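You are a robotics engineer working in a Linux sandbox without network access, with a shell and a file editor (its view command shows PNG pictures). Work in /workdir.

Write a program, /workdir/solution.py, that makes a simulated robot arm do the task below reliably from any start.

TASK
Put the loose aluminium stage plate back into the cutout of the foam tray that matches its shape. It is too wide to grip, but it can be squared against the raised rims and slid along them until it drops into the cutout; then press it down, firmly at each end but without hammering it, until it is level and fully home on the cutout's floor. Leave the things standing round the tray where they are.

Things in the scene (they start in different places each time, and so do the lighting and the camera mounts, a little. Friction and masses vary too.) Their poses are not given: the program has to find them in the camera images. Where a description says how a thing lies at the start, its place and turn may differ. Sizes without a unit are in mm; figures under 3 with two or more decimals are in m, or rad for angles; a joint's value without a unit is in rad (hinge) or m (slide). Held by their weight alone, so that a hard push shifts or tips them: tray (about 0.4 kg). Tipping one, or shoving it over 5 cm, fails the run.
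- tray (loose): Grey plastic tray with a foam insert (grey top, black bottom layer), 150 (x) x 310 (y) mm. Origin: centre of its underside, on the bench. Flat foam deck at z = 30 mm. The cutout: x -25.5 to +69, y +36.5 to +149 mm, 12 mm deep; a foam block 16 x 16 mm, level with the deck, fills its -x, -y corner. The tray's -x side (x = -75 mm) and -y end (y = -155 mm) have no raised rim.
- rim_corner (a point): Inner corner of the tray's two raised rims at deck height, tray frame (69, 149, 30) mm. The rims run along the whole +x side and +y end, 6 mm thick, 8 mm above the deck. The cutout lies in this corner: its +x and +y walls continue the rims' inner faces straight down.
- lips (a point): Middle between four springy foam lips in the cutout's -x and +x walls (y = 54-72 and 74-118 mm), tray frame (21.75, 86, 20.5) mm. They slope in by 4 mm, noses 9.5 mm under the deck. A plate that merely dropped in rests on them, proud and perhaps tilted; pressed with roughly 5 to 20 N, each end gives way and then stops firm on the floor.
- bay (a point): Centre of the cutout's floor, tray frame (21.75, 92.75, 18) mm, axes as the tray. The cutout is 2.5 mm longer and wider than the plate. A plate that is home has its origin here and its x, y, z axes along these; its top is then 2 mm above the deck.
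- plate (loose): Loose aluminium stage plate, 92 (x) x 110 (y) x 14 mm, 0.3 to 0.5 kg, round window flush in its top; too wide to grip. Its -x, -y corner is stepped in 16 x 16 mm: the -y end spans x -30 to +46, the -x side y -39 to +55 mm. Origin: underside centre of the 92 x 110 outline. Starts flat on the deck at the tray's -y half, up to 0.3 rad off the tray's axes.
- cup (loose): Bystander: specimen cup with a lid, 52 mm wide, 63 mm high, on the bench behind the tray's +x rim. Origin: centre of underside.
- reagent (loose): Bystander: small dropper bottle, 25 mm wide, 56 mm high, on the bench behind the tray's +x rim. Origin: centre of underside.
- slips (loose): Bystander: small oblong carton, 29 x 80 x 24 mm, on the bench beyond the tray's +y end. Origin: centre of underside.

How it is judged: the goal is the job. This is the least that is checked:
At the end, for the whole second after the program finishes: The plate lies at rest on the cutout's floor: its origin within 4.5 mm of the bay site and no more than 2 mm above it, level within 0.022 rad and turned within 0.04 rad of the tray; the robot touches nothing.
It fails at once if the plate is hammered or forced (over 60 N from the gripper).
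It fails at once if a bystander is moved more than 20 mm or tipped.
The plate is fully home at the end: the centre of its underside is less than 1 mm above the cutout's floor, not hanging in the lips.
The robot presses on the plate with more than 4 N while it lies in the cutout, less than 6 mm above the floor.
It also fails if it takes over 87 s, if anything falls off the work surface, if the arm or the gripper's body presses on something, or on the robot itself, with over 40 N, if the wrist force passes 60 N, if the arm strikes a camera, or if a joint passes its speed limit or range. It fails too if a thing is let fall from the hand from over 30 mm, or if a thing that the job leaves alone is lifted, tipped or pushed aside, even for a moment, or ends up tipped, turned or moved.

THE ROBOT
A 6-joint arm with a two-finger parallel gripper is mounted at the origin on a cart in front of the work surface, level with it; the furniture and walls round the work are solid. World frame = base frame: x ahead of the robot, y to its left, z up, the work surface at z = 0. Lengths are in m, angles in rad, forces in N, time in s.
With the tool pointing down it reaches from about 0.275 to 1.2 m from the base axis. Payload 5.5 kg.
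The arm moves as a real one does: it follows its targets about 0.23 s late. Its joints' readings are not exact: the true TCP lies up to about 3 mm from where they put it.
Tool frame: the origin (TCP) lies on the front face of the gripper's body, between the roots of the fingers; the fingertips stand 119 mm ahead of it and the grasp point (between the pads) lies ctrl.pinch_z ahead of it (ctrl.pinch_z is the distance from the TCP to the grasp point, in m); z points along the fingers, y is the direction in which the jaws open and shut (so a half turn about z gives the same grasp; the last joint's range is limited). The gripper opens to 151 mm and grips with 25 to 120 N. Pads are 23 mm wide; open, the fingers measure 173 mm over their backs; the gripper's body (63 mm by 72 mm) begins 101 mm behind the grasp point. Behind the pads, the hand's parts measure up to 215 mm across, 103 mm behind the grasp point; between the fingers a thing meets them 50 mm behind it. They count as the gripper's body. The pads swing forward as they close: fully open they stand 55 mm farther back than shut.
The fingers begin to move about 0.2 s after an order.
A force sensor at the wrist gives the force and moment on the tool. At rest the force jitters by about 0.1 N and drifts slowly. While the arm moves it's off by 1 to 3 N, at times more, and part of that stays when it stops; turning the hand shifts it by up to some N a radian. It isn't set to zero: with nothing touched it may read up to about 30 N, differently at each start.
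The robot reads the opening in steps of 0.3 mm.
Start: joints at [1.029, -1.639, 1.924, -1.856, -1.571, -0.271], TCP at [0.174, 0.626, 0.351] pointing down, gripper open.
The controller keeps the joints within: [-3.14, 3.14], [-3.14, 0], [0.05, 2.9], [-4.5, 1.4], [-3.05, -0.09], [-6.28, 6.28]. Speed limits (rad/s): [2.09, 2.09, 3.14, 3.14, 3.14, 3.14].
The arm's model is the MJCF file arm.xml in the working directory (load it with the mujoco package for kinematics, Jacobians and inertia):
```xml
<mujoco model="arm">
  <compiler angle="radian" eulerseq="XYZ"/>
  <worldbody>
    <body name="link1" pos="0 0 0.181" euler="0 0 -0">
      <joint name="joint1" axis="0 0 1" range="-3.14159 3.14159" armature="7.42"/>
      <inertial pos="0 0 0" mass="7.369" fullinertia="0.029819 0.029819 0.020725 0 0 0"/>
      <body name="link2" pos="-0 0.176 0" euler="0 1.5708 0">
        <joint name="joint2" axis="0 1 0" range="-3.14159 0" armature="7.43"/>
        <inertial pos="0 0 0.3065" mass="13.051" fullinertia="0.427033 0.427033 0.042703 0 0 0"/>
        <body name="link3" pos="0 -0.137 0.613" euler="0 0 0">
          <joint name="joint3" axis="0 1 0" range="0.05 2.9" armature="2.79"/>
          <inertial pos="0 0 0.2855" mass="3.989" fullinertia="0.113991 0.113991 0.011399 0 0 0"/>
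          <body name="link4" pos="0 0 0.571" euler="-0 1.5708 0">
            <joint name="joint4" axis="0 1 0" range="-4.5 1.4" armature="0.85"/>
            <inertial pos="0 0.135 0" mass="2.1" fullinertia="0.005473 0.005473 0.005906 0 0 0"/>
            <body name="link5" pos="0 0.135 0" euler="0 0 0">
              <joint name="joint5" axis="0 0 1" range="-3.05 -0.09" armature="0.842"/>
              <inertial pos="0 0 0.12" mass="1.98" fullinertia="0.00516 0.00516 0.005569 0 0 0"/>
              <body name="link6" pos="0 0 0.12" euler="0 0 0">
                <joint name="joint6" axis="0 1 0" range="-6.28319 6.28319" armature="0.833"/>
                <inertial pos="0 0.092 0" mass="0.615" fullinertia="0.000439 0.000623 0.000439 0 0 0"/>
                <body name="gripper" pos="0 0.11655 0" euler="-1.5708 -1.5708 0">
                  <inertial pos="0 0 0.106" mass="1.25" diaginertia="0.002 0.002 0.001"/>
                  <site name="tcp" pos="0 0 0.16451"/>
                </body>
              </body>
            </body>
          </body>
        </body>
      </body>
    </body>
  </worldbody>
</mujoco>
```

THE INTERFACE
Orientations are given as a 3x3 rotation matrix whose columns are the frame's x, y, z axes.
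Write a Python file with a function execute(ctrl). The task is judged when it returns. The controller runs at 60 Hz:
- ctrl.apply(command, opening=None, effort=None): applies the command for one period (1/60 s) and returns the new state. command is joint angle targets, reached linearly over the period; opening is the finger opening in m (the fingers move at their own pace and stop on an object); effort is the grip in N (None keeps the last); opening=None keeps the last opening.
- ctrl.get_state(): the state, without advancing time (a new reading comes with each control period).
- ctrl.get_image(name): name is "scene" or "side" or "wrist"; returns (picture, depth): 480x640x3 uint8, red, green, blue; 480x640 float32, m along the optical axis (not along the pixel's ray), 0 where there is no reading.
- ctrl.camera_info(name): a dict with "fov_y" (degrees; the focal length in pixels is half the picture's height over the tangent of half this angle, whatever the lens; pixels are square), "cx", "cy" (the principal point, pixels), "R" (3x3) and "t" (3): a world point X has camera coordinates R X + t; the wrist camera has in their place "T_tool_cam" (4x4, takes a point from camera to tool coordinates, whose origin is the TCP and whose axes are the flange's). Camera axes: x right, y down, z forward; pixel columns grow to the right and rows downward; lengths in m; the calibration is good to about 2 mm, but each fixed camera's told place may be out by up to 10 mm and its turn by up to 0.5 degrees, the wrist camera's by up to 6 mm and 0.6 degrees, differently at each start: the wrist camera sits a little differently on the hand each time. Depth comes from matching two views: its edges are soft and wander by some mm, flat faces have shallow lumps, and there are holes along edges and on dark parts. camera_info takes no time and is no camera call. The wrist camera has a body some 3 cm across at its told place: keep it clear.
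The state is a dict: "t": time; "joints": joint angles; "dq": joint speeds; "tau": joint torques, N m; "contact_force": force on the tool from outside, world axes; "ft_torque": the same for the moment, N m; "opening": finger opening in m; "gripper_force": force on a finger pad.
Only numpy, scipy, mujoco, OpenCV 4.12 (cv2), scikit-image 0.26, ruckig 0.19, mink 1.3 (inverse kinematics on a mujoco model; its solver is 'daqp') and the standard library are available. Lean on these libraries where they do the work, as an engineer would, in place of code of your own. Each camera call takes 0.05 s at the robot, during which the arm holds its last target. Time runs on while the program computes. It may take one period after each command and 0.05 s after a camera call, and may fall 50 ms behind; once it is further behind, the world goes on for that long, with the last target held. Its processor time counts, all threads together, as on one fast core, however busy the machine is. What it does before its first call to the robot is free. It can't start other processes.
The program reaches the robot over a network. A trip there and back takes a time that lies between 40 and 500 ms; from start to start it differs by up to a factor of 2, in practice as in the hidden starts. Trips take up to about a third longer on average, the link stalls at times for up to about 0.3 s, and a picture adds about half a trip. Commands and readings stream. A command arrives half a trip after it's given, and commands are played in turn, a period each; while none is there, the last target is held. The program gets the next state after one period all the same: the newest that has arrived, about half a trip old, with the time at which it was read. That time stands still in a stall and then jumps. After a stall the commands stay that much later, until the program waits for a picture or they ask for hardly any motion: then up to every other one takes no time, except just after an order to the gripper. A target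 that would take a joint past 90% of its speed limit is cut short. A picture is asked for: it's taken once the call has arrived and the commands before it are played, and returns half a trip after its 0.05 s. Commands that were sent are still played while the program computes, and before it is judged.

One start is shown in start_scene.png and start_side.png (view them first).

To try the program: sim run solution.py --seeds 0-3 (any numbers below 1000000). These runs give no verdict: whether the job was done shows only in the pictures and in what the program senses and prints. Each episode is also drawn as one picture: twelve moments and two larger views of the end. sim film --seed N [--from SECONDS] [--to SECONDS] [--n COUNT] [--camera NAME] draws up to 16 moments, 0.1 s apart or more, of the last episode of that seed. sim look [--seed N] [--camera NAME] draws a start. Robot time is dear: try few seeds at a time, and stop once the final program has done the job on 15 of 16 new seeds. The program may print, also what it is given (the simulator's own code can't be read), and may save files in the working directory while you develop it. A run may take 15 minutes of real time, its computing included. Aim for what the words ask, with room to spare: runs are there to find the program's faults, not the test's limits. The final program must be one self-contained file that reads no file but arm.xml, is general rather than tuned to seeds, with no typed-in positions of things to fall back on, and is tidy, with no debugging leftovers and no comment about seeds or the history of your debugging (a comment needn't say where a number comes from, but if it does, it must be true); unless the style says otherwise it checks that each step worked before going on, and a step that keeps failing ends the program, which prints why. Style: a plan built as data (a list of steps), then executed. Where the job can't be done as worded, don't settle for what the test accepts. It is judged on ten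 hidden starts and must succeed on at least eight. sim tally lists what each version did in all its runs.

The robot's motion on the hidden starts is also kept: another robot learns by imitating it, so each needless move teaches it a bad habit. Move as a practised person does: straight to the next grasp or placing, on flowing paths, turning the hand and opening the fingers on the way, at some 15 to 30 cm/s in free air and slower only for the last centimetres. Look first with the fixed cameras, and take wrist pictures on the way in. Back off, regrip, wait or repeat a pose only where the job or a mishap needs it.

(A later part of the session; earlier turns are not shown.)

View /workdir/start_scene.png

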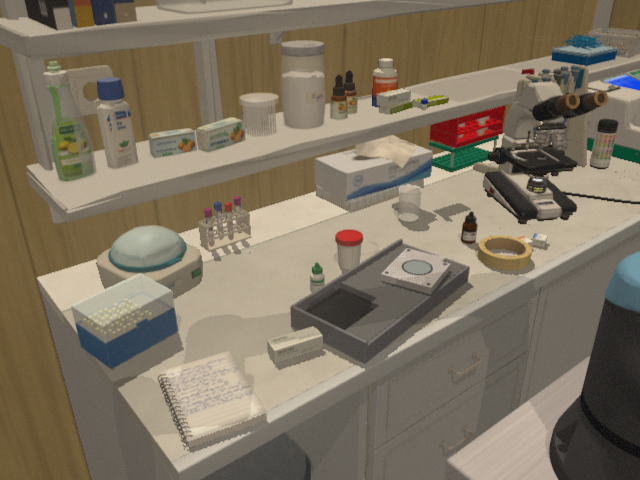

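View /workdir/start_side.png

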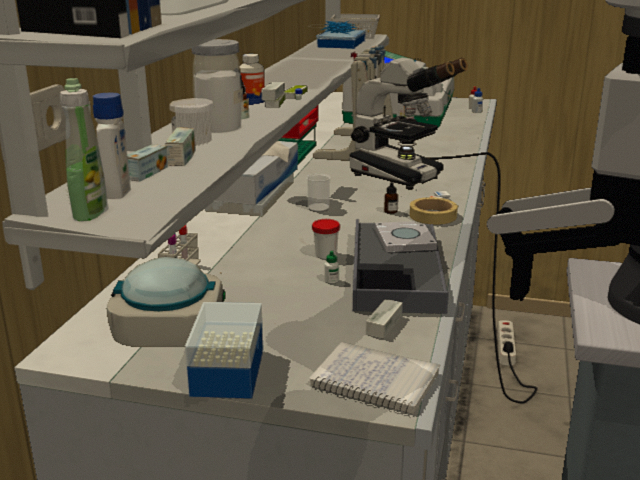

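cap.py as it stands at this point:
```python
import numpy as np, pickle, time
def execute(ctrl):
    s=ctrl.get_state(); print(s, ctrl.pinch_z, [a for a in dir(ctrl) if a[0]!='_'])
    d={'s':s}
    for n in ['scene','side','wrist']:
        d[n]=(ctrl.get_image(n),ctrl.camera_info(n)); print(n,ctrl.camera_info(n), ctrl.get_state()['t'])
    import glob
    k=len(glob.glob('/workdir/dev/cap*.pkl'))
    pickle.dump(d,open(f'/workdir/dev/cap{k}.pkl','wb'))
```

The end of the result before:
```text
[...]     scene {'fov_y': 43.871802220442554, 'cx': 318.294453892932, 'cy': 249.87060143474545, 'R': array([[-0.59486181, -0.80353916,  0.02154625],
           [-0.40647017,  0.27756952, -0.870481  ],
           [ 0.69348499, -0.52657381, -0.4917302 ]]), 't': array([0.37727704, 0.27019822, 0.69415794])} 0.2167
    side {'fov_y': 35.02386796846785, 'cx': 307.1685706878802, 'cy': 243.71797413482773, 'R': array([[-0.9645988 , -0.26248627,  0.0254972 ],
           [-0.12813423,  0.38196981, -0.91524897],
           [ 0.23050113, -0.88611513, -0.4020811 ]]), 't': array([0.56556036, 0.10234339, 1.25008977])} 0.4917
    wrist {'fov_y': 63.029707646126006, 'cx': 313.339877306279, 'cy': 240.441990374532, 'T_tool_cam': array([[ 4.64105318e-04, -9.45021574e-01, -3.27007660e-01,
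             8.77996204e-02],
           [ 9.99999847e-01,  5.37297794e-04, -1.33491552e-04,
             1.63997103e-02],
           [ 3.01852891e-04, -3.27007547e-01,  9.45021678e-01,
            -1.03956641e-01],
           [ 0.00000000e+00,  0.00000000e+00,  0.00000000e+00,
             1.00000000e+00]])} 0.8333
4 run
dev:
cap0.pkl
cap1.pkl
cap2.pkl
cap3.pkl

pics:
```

```bash
cd /workdir; cat > dev/v.py <<'E'
import pickle,numpy as np,cv2
def cloud(dep,ci):
    f=240/np.tan(np.radians(ci['fov_y'])/2)
    v,u=np.mgrid[:480,:640]
    P=np.stack([(u-ci['cx'])/f*dep,(v-ci['cy'])/f*dep,dep],-1)
    return (P-ci['t'])@ci['R']
rows=[]
for k in range(4):
    d=pickle.load(open(f'dev/cap{k}.pkl','rb'))
    row=[]
    for n in ['scene','side']:
        (im,dep),ci=d[n]
        print(n,-ci['R'].T@ci['t'])
        W=cloud(dep,ci); ok=dep>0
        res=0.002
        x0,x1,y0,y1=0.2,0.9,-0.4,0.5
        H=np.full((450,350),-1.0); C=np.zeros((450,350,3),np.uint8)
        p=W[ok];c=im[ok]; o=np.argsort(p[:,2]);p=p[o];c=c[o]
        i=((y1-p[:,1])/res).astype(int);j=((p[:,0]-x0)/res).astype(int)
        m=(i>=0)&(i<450)&(j>=0)&(j<350)
        H[i[m],j[m]]=p[m,2];C[i[m],j[m]]=c[m][:,::-1]
        hh=cv2.applyColorMap(np.clip((H+.01)/.08*255,0,255).astype(np.uint8),cv2.COLORMAP_TURBO)
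        row+=[C,hh]
    rows.append(np.hstack(row))
cv2.imwrite('dev/a.png',np.vstack(rows[:2]));cv2.imwrite('dev/b.png',np.vstack(rows[2:]))
d=pickle.load(open(f'dev/cap0.pkl','rb'))
cv2.imwrite('dev/c.png',np.vstack([np.hstack([pickle.load(open(f'dev/cap{k+j}.pkl','rb'))['scene'][0][0][:,:,::-1] for k in (0,1)]) for j in (0,2)]))
cv2.imwrite('dev/w.png',d['wrist'][0][0][:,:,::-1])
E
python dev/v.py
```

View /workdir/dev/a.png

View /workdir/dev/c.png

View /workdir/dev/w.png

```text
scene [-0.14713289  0.59368348  0.56841194]
side [0.27050544 1.21708321 0.58188694]
scene [-0.15204067  0.57818103  0.55923208]
side [0.27098076 1.21576651 0.56501405]
scene [-0.15798741  0.58110397  0.56385837]
side [0.29486033 1.21775385 0.58449186]
scene [-0.1341391   0.59773425  0.55807038]
side [0.28867466 1.22034231 0.58869731]
```

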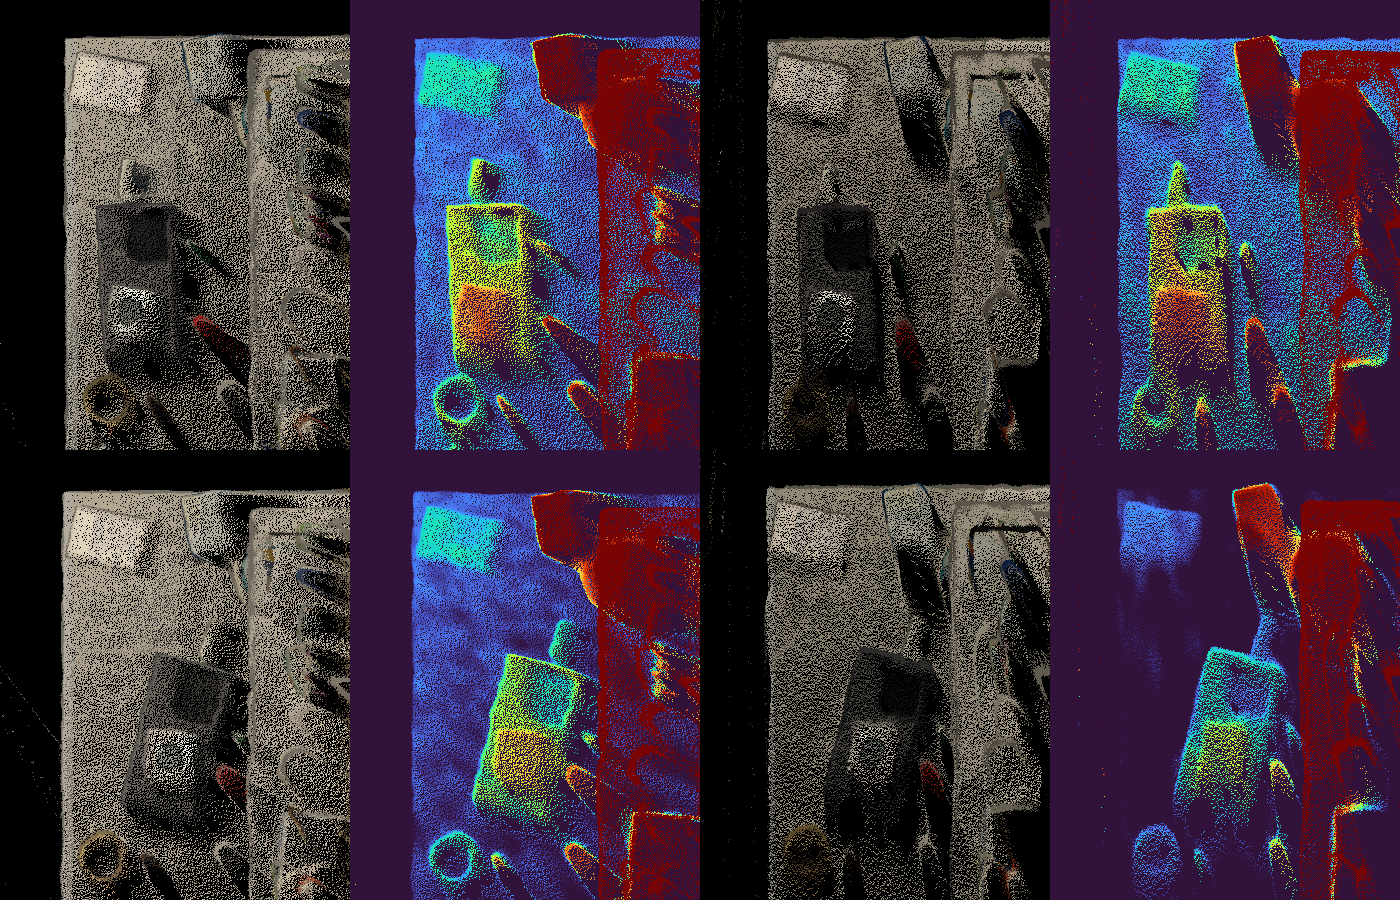

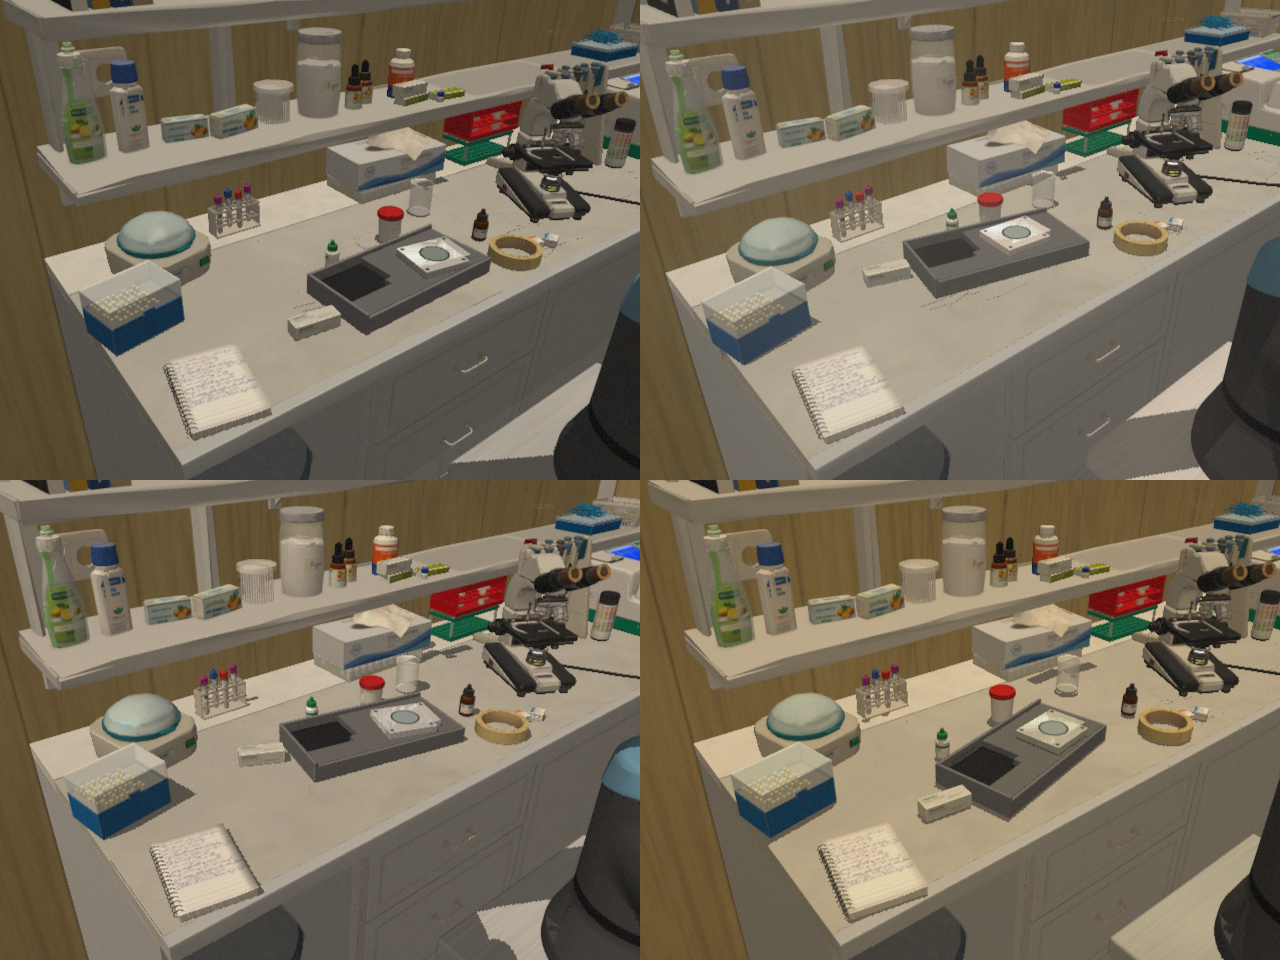

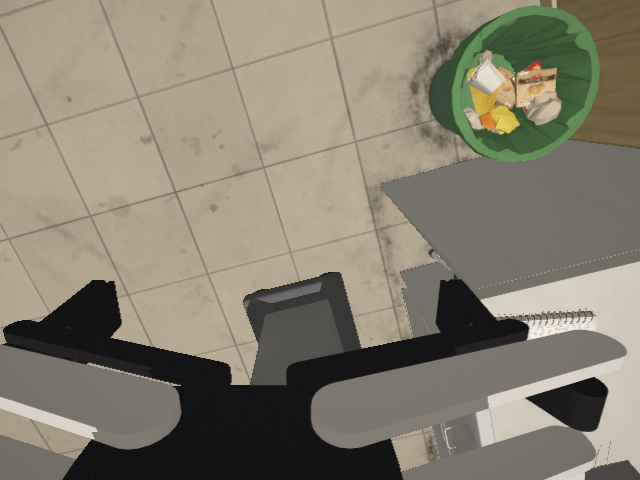

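```bash
cd /workdir; cat > dev/z.py <<'E'
import pickle,numpy as np,cv2,mujoco
ims=[]
for k in range(4):
    d=pickle.load(open(f'dev/cap{k}.pkl','rb'))
    ims.append(cv2.resize(d['scene'][0][0][190:350,250:500,::-1],None,fx=3,fy=3,interpolation=cv2.INTER_CUBIC))
cv2.imwrite('dev/c.png',np.vstack([np.hstack(ims[:2]),np.hstack(ims[2:])]))
m=mujoco.MjModel.from_xml_path('arm.xml');dd=mujoco.MjData(m);dd.qpos[:]=d['s']['joints'];mujoco.mj_forward(m,dd);print(dd.site_xpos,dd.site_xmat.reshape(3,3))
from v import cloud
(im,dep),ci=d['scene'];W=cloud(dep,ci)
for r,c in [(170,200),(120,300),(200,70),(10,300),(40,100),(100,560),(60,560)]: print(r,c,W[r,c])
P=W[dep>0]
for z in np.arange(0.05,.7,.05):
    q=P[(P[:,2]>z)&(P[:,2]<z+.05)&(P[:,0]>.35)&(P[:,1]>-.35)&(P[:,1]<.5)]
    if len(q):print(round(z,2),np.percentile(q[:,0],[.5,5]))
E
python dev/z.py
```

View /workdir/dev/c.png

```text
[[0.17388355 0.6263325  0.35070003]] [[ 2.67504854e-01  9.63556513e-01 -1.61418052e-06]
 [ 9.63556513e-01 -2.67504854e-01 -1.06511320e-06]
 [-1.45809789e-06 -1.27043120e-06 -1.00000000e+00]]
scene [-0.14713289  0.59368348  0.56841194]
side [0.27050544 1.21708321 0.58188694]
scene [-0.15204067  0.57818103  0.55923208]
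side [0.27098076 1.21576651 0.56501405]
scene [-0.15798741  0.58110397  0.56385837]
side [0.29486033 1.21775385 0.58449186]
scene [-0.1341391   0.59773425  0.55807038]
side [0.28867466 1.22034231 0.58869731]
170 200 [0.71324768 0.20285539 0.1910295 ]
120 300 [ 0.80883583 -0.06723924  0.19935353]
200 70 [0.90725727 0.36905663 0.11360473]
10 300 [ 0.72108553 -0.01034546  0.41722259]
40 100 [-0.1341391   0.59773425  0.55807038]
100 560 [ 0.51169095 -0.48651765  0.23126366]
60 560 [-0.1341391   0.59773425  0.55807038]
0.05 [0.57377604 0.58602467]
0.1 [0.74447254 0.79214381]
0.15 [0.70795534 0.7104828 ]
0.2 [0.71159334 0.72012353]
0.25 [0.7742975  0.79003872]
0.3 [0.77505394 0.7875712 ]
0.35 [0.77735241 0.79525427]
0.4 [0.70966273 0.71231769]
0.45 [0.74695019 0.74782521]
```

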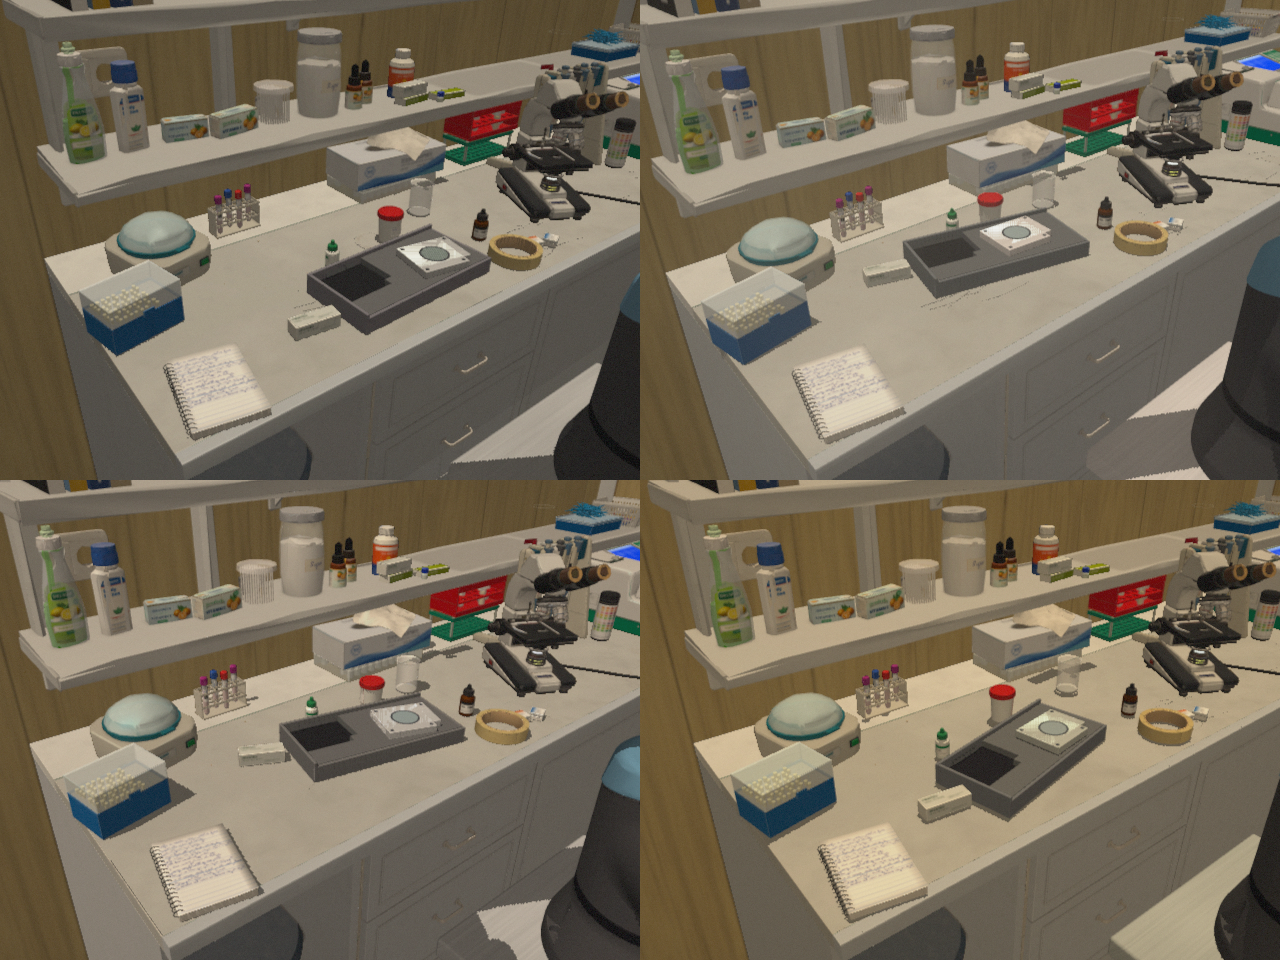

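```bash
cd /workdir; cat > dev/coarse.py <<'E'
import numpy as np,cv2
def cloud(dep,ci):
    f=240/np.tan(np.radians(ci['fov_y'])/2)
    v,u=np.mgrid[:480,:640]
    P=np.stack([(u-ci['cx'])/f*dep,(v-ci['cy'])/f*dep,dep],-1)
    return (P-ci['t'])@ci['R']
def coarse(im,dep,ci):
    W=cloud(dep,ci);g=im.max(2).astype(float)
    ok=(dep>0)&(W[...,0]>.3)&(W[...,0]<.8)&(abs(W[...,1])<.5)
    b=ok&(abs(W[...,2])<.02)
    z0=np.median(W[b][:,2]);gb=np.median(g[b])
    h=W[...,2]-z0
    m=ok&(h>.012)&(h<.05)&(g<.62*gb)
    m=cv2.morphologyEx(m.astype(np.uint8),cv2.MORPH_OPEN,np.ones((3,3)))
    n,l,st,_=cv2.connectedComponentsWithStats(m)
    k=1+np.argmax(st[1:,4]);P=W[l==k]
    (cx,cy),(a,bb),an=cv2.minAreaRect(P[:,:2].astype(np.float32))
    an=np.radians(an)
    if a>bb: an+=np.pi/2;a,bb=bb,a
    an=(an+np.pi/2)%np.pi-np.pi/2
    return cx,cy,an,a,bb,z0,gb,m
if __name__=='__main__':
    import pickle
    ms=[]
    for k in range(4):
        d=pickle.load(open(f'dev/cap{k}.pkl','rb'));(im,dep),ci=d['scene'];r=coarse(im,dep,ci);print(np.round(r[:-1],3))
E
python dev/coarse.py
cat > cap.py <<'E'
import numpy as np, pickle, mujoco, glob, cv2
from scipy.spatial.transform import Rotation as Rot
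E
sed -n '2,/^if __name/p' dev/coarse.py | head -n -1 >> cap.py
cat >> cap.py <<'E'
m=mujoco.MjModel.from_xml_path('arm.xml');D=mujoco.MjData(m)
def fk(q):
    D.qpos[:]=q;mujoco.mj_kinematics(m,D);mujoco.mj_comPos(m,D);return D.site_xpos[0].copy(),D.site_xmat[0].reshape(3,3).copy()
def Rt(a): return np.array([[np.cos(a),np.sin(a),0],[np.sin(a),-np.cos(a),0],[0,0,-1]])
def ik(q,p,a):
    q=q.copy();J=np.zeros((6,6))
    for i in range(4):
        P,R=fk(q);mujoco.mj_jacSite(m,D,J[:3],J[3:],0)
        q+=np.linalg.solve(J,np.r_[p-P,Rot.from_matrix(Rt(a)@R.T).as_rotvec()])
    return q
def execute(ctrl):
    s=ctrl.get_state();q=s['joints'].copy();P,R=fk(q);cur=np.r_[P,np.arctan2(R[1,0],R[0,0])]
    log=[];pics=[]
    def pic(n):
        im=ctrl.get_image(n);pics.append((n,im,ctrl.camera_info(n),ctrl.get_state(),q.copy(),len(log)));return im
    def go(x,T,op=None,wait=0):
        nonlocal q,cur
        x=np.array(x);n=int(T*60)
        for i in range(1,n+1+int(wait*60)):
            u=min(i/n,1);u=u**3*(10-15*u+6*u*u);y=cur+(x-cur)*u;q=ik(q,y[:3],y[3]);log.append((y,q,ctrl.apply(q,opening=op)))
        cur=x
    im,dep=pic('scene');cx,cy,an=coarse(im,dep,ctrl.camera_info('scene'))[:3]
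    def T(x,y,z,a):return [cx+np.cos(an)*x-np.sin(an)*y,cy+np.sin(an)*x+np.cos(an)*y,z+.119,an+a]
    pic('wrist')
    go(T(-.07,-.06,.13,0),3.5,.045);pic('wrist');go(cur,.6);pic('wrist');pic('scene');pic('side')
    go(T(-.07,-.06,.07,0),1,None,.5);pic('wrist')
    go(T(.025,-.15,.07,np.pi/2),2,None,.5);pic('wrist');pic('scene');pic('side')
    go(T(.025,.0,.07,np.pi/2),4,None,.5);pic('wrist')
    go(cur,1.2,0.0);pic('wrist');pic('side')
    k=len(glob.glob('/workdir/dev/h*.pkl'))
    pickle.dump((log,pics),open(f'/workdir/dev/h{k}.pkl','wb'))
E
sim run cap.py --seeds 0-1; ls pics
```

```text
[ 4.86e-01 -7.00e-02  6.00e-02  1.75e-01  3.35e-01  4.00e-03  1.69e+02]
[ 5.98e-01  3.58e-01 -2.73e-01  9.30e-02  1.49e-01 -2.00e-03  1.75e+02]
[ 5.49e-01 -8.10e-02 -1.91e-01  1.86e-01  3.23e-01 -8.00e-03  1.69e+02]
[ 5.16e-01 -3.00e-02  2.41e-01  1.69e-01  3.32e-01 -8.00e-03  1.78e+02]
seed 0: stopped at 13.47 s: the force at the wrist passed 60 N (13.47 s, 0.06 s of it while the program computed)
  peaks (forces smoothed over 0.04 s; joint_speed as a share of its limit): {'wrist_N': 60.63, 'joint_speed': 0.51}
seed 1: ran (19.72 s)
  peaks (forces smoothed over 0.04 s; joint_speed as a share of its limit): {'wrist_N': 0.78, 'joint_speed': 0.52}
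seed 0 drawn, picture: /workdir/pics/film_6_0.png
seed 1 drawn, picture: /workdir/pics/film_6_1.png
2 run
film_6_0.png
film_6_1.png
```

View /workdir/pics/film_6_0.png

View /workdir/pics/film_6_1.png

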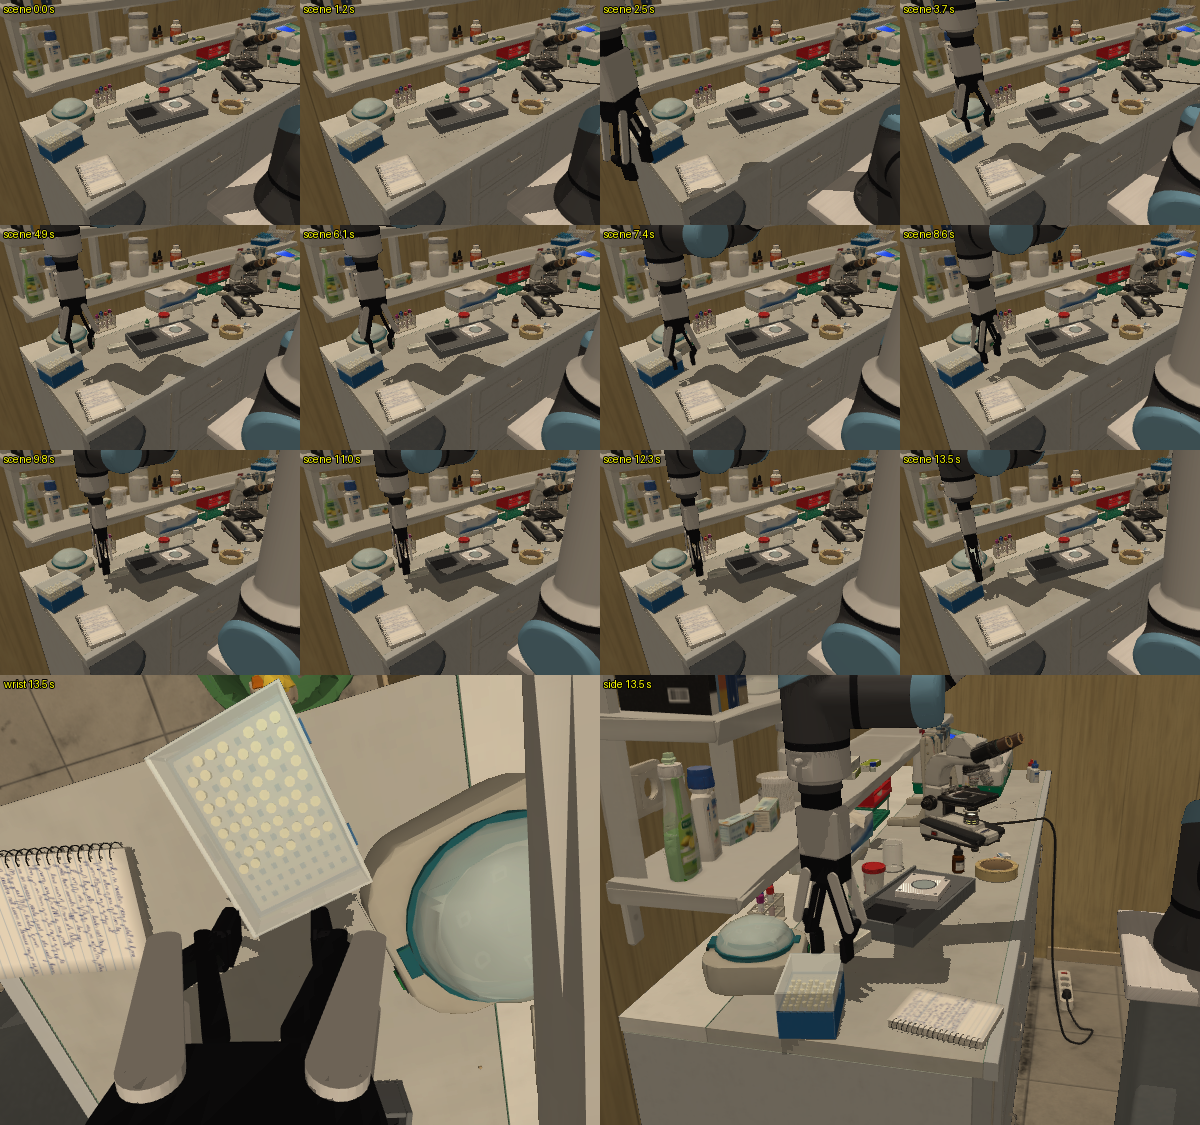

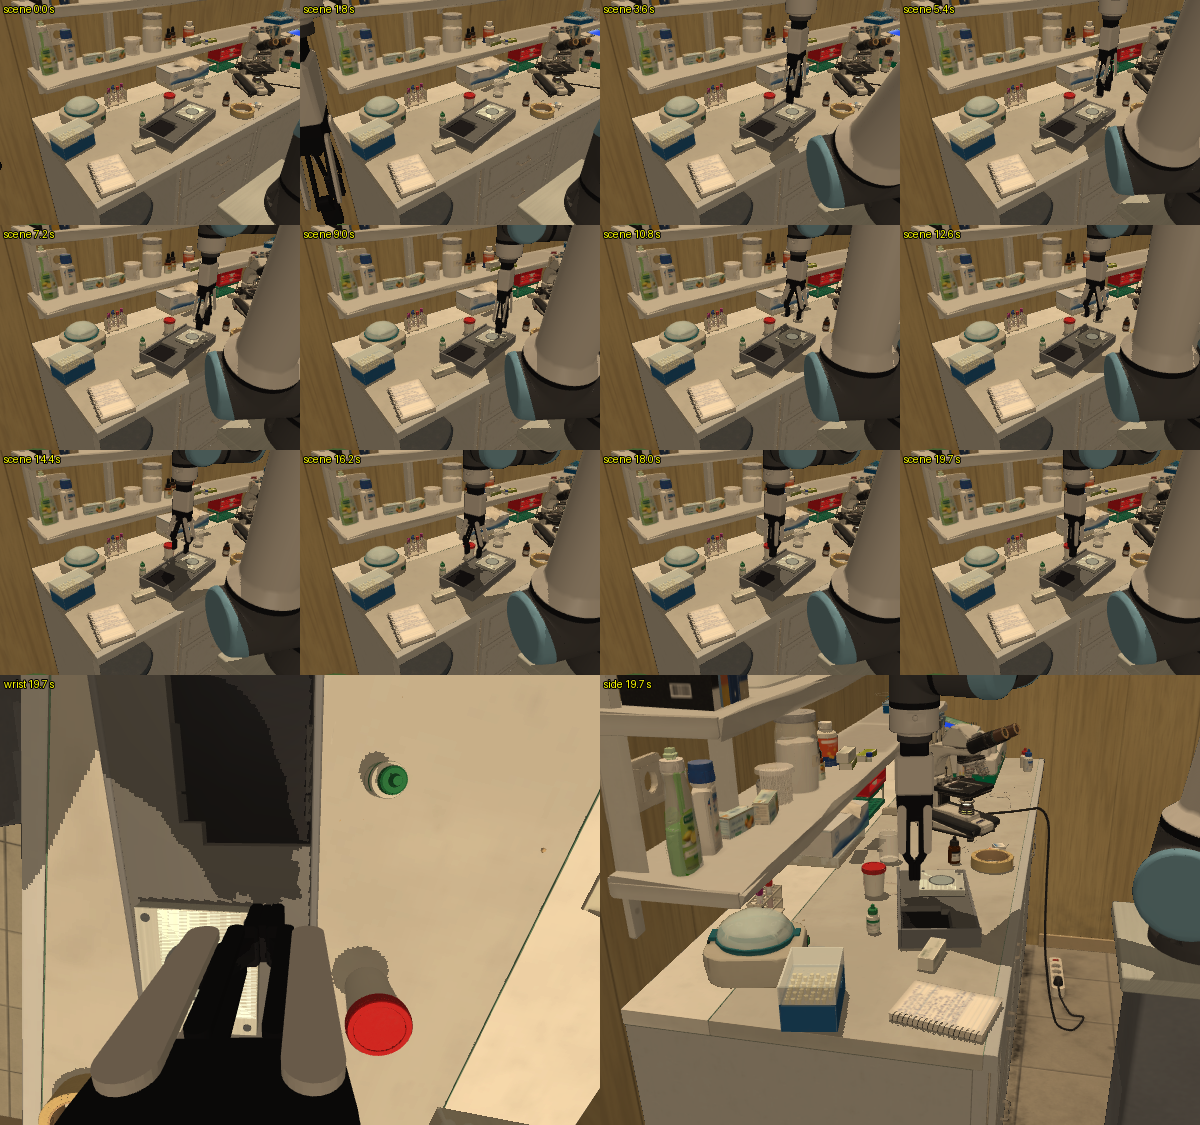

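```bash
cd /workdir; ls dev; cat > dev/z.py <<'E'
import pickle,numpy as np,cv2
log,pics=pickle.load(open('dev/h0.pkl','rb'))
ims=[];ds=[]
for n,(im,dep),ci,s,q,k in pics:
    print(n,k,round(s['t'],3),log[k-1][2]['t'] if k else 0,np.round(s['joints']-q,4),np.round(s['dq'],3),s['opening'])
    if n=='wrist':ims.append(im[:,:,::-1]);ds.append(cv2.applyColorMap(np.clip((dep-.1)/.3*255,0,255).astype(np.uint8),cv2.COLORMAP_TURBO))
cv2.imwrite('dev/c.png',np.vstack([np.hstack(ims[2:4]),np.hstack(ims[4:6])]))
cv2.imwrite('dev/d.png',np.vstack([np.hstack(ds[2:4]),np.hstack(ds[4:6])]))
import sys;sys.path.insert(0,'.')
from cap import fk
for y,q,s in log[::12]:
    print(round(s['t'],2),np.round(y*1000,1),np.round((fk(s['joints'])[0]-y[:3])*1000,1),np.round(s['contact_force'],1),s['opening'])
E
python dev/z.py
```

View /workdir/dev/c.png

View /workdir/dev/d.png

```text
a.png
b.png
c.png
cap0.pkl
cap1.pkl
cap2.pkl
cap3.pkl
coarse.py
h0.pkl
v.py
w.png
z.py
scene 0 0.25 0 [ 0. -0. -0. -0. -0. -0.] [-0.     0.    -0.001  0.001 -0.    -0.001] 0.150675
wrist 0 0.542 0 [-0.  0.  0.  0.  0. -0.] [-0.    -0.001 -0.     0.001 -0.001  0.001] 0.150675
wrist 210 4.433 4.0667 [ 0.002  -0.002   0.0008  0.0012 -0.     -0.    ] [-0.017  0.018 -0.006 -0.011  0.002 -0.001] 0.045058999999999995
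wrist 246 5.417 5.0333 [ 0.  0.  0. -0.  0.  0.] [-0. -0.  0. -0.  0. -0.] 0.045058999999999995
scene 246 5.825 5.0333 [-0. -0.  0. -0. -0. -0.] [-0.001  0.001  0.     0.001 -0.001 -0.   ] 0.045058999999999995
side 246 6.15 5.0333 [ 0.  0.  0. -0.  0.  0.] [ 0.     0.    -0.    -0.     0.     0.001] 0.045058999999999995
wrist 336 8.033 7.6583 [-0.     -0.     -0.0001  0.0001 -0.     -0.    ] [ 0.     0.     0.001 -0.     0.     0.001] 0.045058999999999995
wrist 486 10.883 10.5333 [ 0.     -0.      0.      0.     -0.      0.0002] [-0.     0.001  0.     0.     0.001 -0.002] 0.045058999999999995
scene 486 11.25 10.5333 [-0. -0. -0. -0. -0.  0.] [ 0. -0.  0. -0.  0.  0.] 0.045058999999999995
side 486 11.567 10.5333 [-0.0001  0.     -0.     -0.     -0.      0.    ] [-0.    -0.    -0.    -0.001 -0.     0.   ] 0.045058999999999995
wrist 756 16.433 16.0833 [-0.      0.     -0.      0.0001  0.     -0.    ] [-0.  0.  0.  0. -0. -0.] 0.045058999999999995
wrist 828 17.975 17.6333 [ 0. -0.  0.  0. -0. -0.] [ 0.    -0.     0.    -0.001 -0.001  0.001] 0.0
side 828 18.308 17.6333 [ 0.      0.     -0.     -0.      0.0001  0.    ] [-0.     0.    -0.     0.    -0.001  0.   ] 0.0
0.56 [ 173.9  626.3  350.7 1300. ] [0. 0. 0.] [  1.8 -11.5  -5.1] 0.150675
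0.8 [ 174.5  624.8  350.5 1297.7] [-0.6  1.6  0.2] [  1.9 -11.6  -5.3] 0.150675
0.98 [ 177.9  616.1  349.3 1285.2] [-4.  10.2  1.4] [  1.9 -11.3  -5.6] 0.15010099999999998
1.16 [ 185.8  596.2  346.5 1256.3] [-11.5  29.1   4. ] [  1.5 -11.5  -5.7] 0.129437
1.38 [ 198.9  562.9  341.9 1208.1] [-21.8  55.1   7.7] [  2.4 -10.5  -5.1] 0.087822
1.6 [ 217.4  516.2  335.4 1140.4] [-32.7  83.2  11.6] [ 0.9 -9.3 -6.5] 0.052521
1.78 [ 240.8  457.1  327.2 1054.8] [-45.3 115.6  16.3] [  0.5 -10.2  -4.5] 0.045058999999999995
1.99 [268.  388.2 317.6 955. ] [-54.8 140.9  20.1] [  1.1 -10.6  -5.4] 0.045058999999999995
2.17 [297.8 312.8 307.1 845.8] [-64.1 166.2  23.9] [ 3.8 -8.9 -5.7] 0.045058999999999995
2.4 [328.7 234.7 296.2 732.6] [-65.1 170.6  24.7] [  2.1 -12.6  -3.2] 0.045058999999999995
2.54 [359.  158.  285.5 621.4] [-74.6 196.   28.2] [  0.9 -10.6  -4.9] 0.045058999999999995
2.8 [387.2  86.5 275.6 517.9] [-63.3 168.9  24.1] [  0.8 -12.4  -2.9] 0.045058999999999995
3.0 [412.   23.9 266.9 427.1] [-57.8 155.5  21.9] [ -0.3 -12.5  -5.7] 0.045058999999999995
3.19 [432.2 -27.2 259.8 353.1] [-51.  137.5  19.1] [  2.4 -12.3  -7.1] 0.045058999999999995
3.38 [447.1 -65.  254.5 298.3] [-42.8 115.4  16. ] [  0.8 -13.   -6.4] 0.045058999999999995
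3.6 [456.7 -89.2 251.2 263.2] [-29.3  78.6  11.1] [  1.  -12.5  -7.2] 0.045058999999999995
3.78 [ 461.5 -101.3  249.5  245.8] [-19.7  52.5   7.4] [  2.  -11.2  -5. ] 0.045058999999999995
3.98 [ 462.8 -104.6  249.   240.9] [-9.9 26.2  3.8] [  0.4 -11.6  -5.9] 0.045058999999999995
4.54 [ 462.8 -104.7  249.   240.8] [-0.2  0.6  0.1] [  0.9 -11.8  -5.3] 0.045058999999999995
4.74 [ 462.8 -104.7  249.   240.8] [-0.   0.1 -0. ] [  0.9 -11.7  -5.3] 0.045058999999999995
4.96 [ 462.8 -104.7  249.   240.8] [ 0. -0.  0.] [  0.6 -11.6  -5.3] 0.045058999999999995
6.25 [ 462.8 -104.7  248.2  240.8] [0.  0.  0.8] [  0.7 -11.5  -5.1] 0.045058999999999995
6.48 [ 462.8 -104.7  237.9  240.8] [-0.  -0.  11.1] [  0.8 -11.6  -5.2] 0.045058999999999995
6.67 [ 462.8 -104.7  217.1  240.8] [ 0.  -0.  30.5] [  0.5 -11.8  -4.7] 0.045058999999999995
6.87 [ 462.8 -104.7  197.5  240.8] [ 0.1 -0.1 41.8] [  1.4 -11.1  -4.9] 0.045058999999999995
7.07 [ 462.8 -104.7  189.3  240.8] [ 0.1 -0.1 35. ] [  1.1 -12.2  -4.9] 0.045058999999999995
7.27 [ 462.8 -104.7  189.   240.8] [ 0.1 -0.1 16.7] [  0.8 -12.5  -5.8] 0.045058999999999995
7.47 [ 462.8 -104.7  189.   240.8] [-0.   0.   4.1] [  0.8 -11.7  -5. ] 0.045058999999999995
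8.05 [ 462.8 -104.7  189.   240.8] [-0. -0.  0.] [  1.  -11.6  -5.1] 0.045058999999999995
8.27 [ 464.  -105.4  189.   257.7] [-1.2  0.7  0. ] [  1.  -11.7  -5.2] 0.045058999999999995
8.46 [ 470.1 -108.9  189.   342.1] [-7.3  4.2 -0. ] [  0.9 -11.7  -5. ] 0.045058999999999995
8.66 [ 482.6 -116.   189.   514.6] [-18.7  10.7   0. ] [  0.2 -11.4  -5.5] 0.045058999999999995
8.86 [ 500.6 -126.2  189.   762.2] [-31.8  18.1   0. ] [  0.5 -12.3  -4.8] 0.045058999999999995
9.06 [ 521.4 -138.1  189.  1050.7] [-42.2  24.    0.1] [  2.  -12.2  -6.1] 0.045058999999999995
9.27 [ 542.1 -149.8  189.  1335.4] [-45.9  26.1   0.2] [  1.  -11.2  -5.6] 0.045058999999999995
9.46 [ 559.2 -159.6  189.  1572.5] [-44.1  25.    0.3] [  0.8 -10.4  -6.2] 0.045058999999999995
9.62 [ 570.6 -166.1  189.  1730.3] [-39.3  22.3   0.2] [  0.8 -11.8  -4.7] 0.045058999999999995
9.82 [ 575.8 -169.   189.  1801.1] [-25.   14.2   0.2] [  3.3 -11.1  -4.2] 0.045058999999999995
10.07 [ 576.5 -169.4  189.  1811.6] [-9.6  5.4  0.1] [  3.3 -11.3  -5.2] 0.045058999999999995
10.26 [ 576.5 -169.4  189.  1811.6] [-2.9  1.6  0. ] [  3.  -11.5  -4.4] 0.045058999999999995
10.46 [ 576.5 -169.4  189.  1811.6] [-0.6  0.3 -0. ] [  2.5 -11.   -4.9] 0.045058999999999995
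11.65 [ 576.5 -169.4  189.  1811.6] [ 0. -0. -0.] [  2.5 -11.   -5.4] 0.045058999999999995
11.85 [ 576.4 -168.8  189.  1811.6] [ 0.1 -0.6 -0. ] [  2.5 -11.1  -5.3] 0.045058999999999995
12.1 [ 575.9 -166.9  189.  1811.6] [ 0.6 -2.5  0. ] [  2.6 -10.9  -5.5] 0.045058999999999995
12.3 [ 575.  -163.1  189.  1811.6] [ 1.4 -5.6  0. ] [  2.5 -11.   -5. ] 0.045058999999999995
12.47 [ 573.6 -157.4  189.  1811.6] [ 2.4 -9.8  0. ] [  2.1 -11.2  -5.1] 0.045058999999999995
12.69 [ 571.6 -149.5  189.  1811.6] [  3.5 -14.    0. ] [  2.  -11.1  -4.7] 0.045058999999999995
12.9 [ 569.2 -139.8  189.  1811.6] [  4.5 -18.1  -0. ] [  3.4 -11.   -5.2] 0.045058999999999995
13.11 [ 566.4 -128.3  189.  1811.6] [  5.5 -22.2  -0. ] [  2.2 -10.5  -5. ] 0.045058999999999995
13.28 [ 563.3 -115.7  189.  1811.6] [  6.9 -28.1   0. ] [  2.9 -10.6  -5.3] 0.045058999999999995
13.5 [ 560.  -102.3  189.  1811.6] [  7.5 -30.3   0. ] [  1.9 -11.1  -5.2] 0.045058999999999995
13.69 [ 556.7  -88.7  189.  1811.6] [  8.  -32.4   0. ] [  2.7 -11.6  -5.9] 0.045058999999999995
13.91 [ 553.4  -75.3  189.  1811.6] [  7.8 -31.6   0. ] [  2.6 -11.4  -5.5] 0.045058999999999995
14.09 [ 550.4  -62.9  189.  1811.6] [  7.9 -31.7  -0. ] [  2.6 -10.9  -5. ] 0.045058999999999995
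14.28 [ 547.6  -51.7  189.  1811.6] [  7.4 -30.   -0. ] [  1.8 -11.2  -4.8] 0.045058999999999995
14.47 [ 545.3  -42.2  189.  1811.6] [  6.7 -27.1  -0. ] [  1.7 -10.1  -5.6] 0.045058999999999995
14.68 [ 543.4  -34.7  189.  1811.6] [  5.6 -22.8  -0. ] [  2.9 -10.9  -5.3] 0.045058999999999995
14.91 [ 542.1  -29.3  189.  1811.6] [  4.1 -16.4   0. ] [  2.3 -11.2  -4.8] 0.045058999999999995
15.1 [ 541.3  -25.9  189.  1811.6] [  3.  -11.9   0. ] [  2.  -11.8  -4.9] 0.045058999999999995
15.31 [ 540.9  -24.2  189.  1811.6] [ 1.8 -7.2  0. ] [  2.  -10.8  -5.8] 0.045058999999999995
15.51 [ 540.8  -23.8  189.  1811.6] [ 0.8 -3.5 -0. ] [  2.5 -10.8  -5.3] 0.045058999999999995
15.7 [ 540.8  -23.8  189.  1811.6] [ 0.3 -1.2  0. ] [  2.1 -11.4  -5.7] 0.045058999999999995
15.88 [ 540.8  -23.8  189.  1811.6] [ 0.1 -0.3  0. ] [  2.1 -11.2  -5.4] 0.045058999999999995
16.45 [ 540.8  -23.8  189.  1811.6] [-0. -0.  0.] [  2.1 -11.2  -5.3] 0.045058999999999995
16.64 [ 540.8  -23.8  189.  1811.6] [-0.  0.  0.] [  2.2 -11.1  -5.3] 0.045058999999999995
16.83 [ 540.8  -23.8  189.  1811.6] [ 0. -0.  0.] [  2.  -11.2  -5.4] 0.045058999999999995
17.03 [ 540.8  -23.8  189.  1811.6] [0. 0. 0.] [  2.1 -11.3  -5.3] 0.021238
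17.23 [ 540.8  -23.8  189.  1811.6] [ 0. -0.  0.] [  2.  -11.2  -5.2] 0.0
17.44 [ 540.8  -23.8  189.  1811.6] [ 0.  0. -0.] [  2.  -11.2  -5.3] 0.0
```

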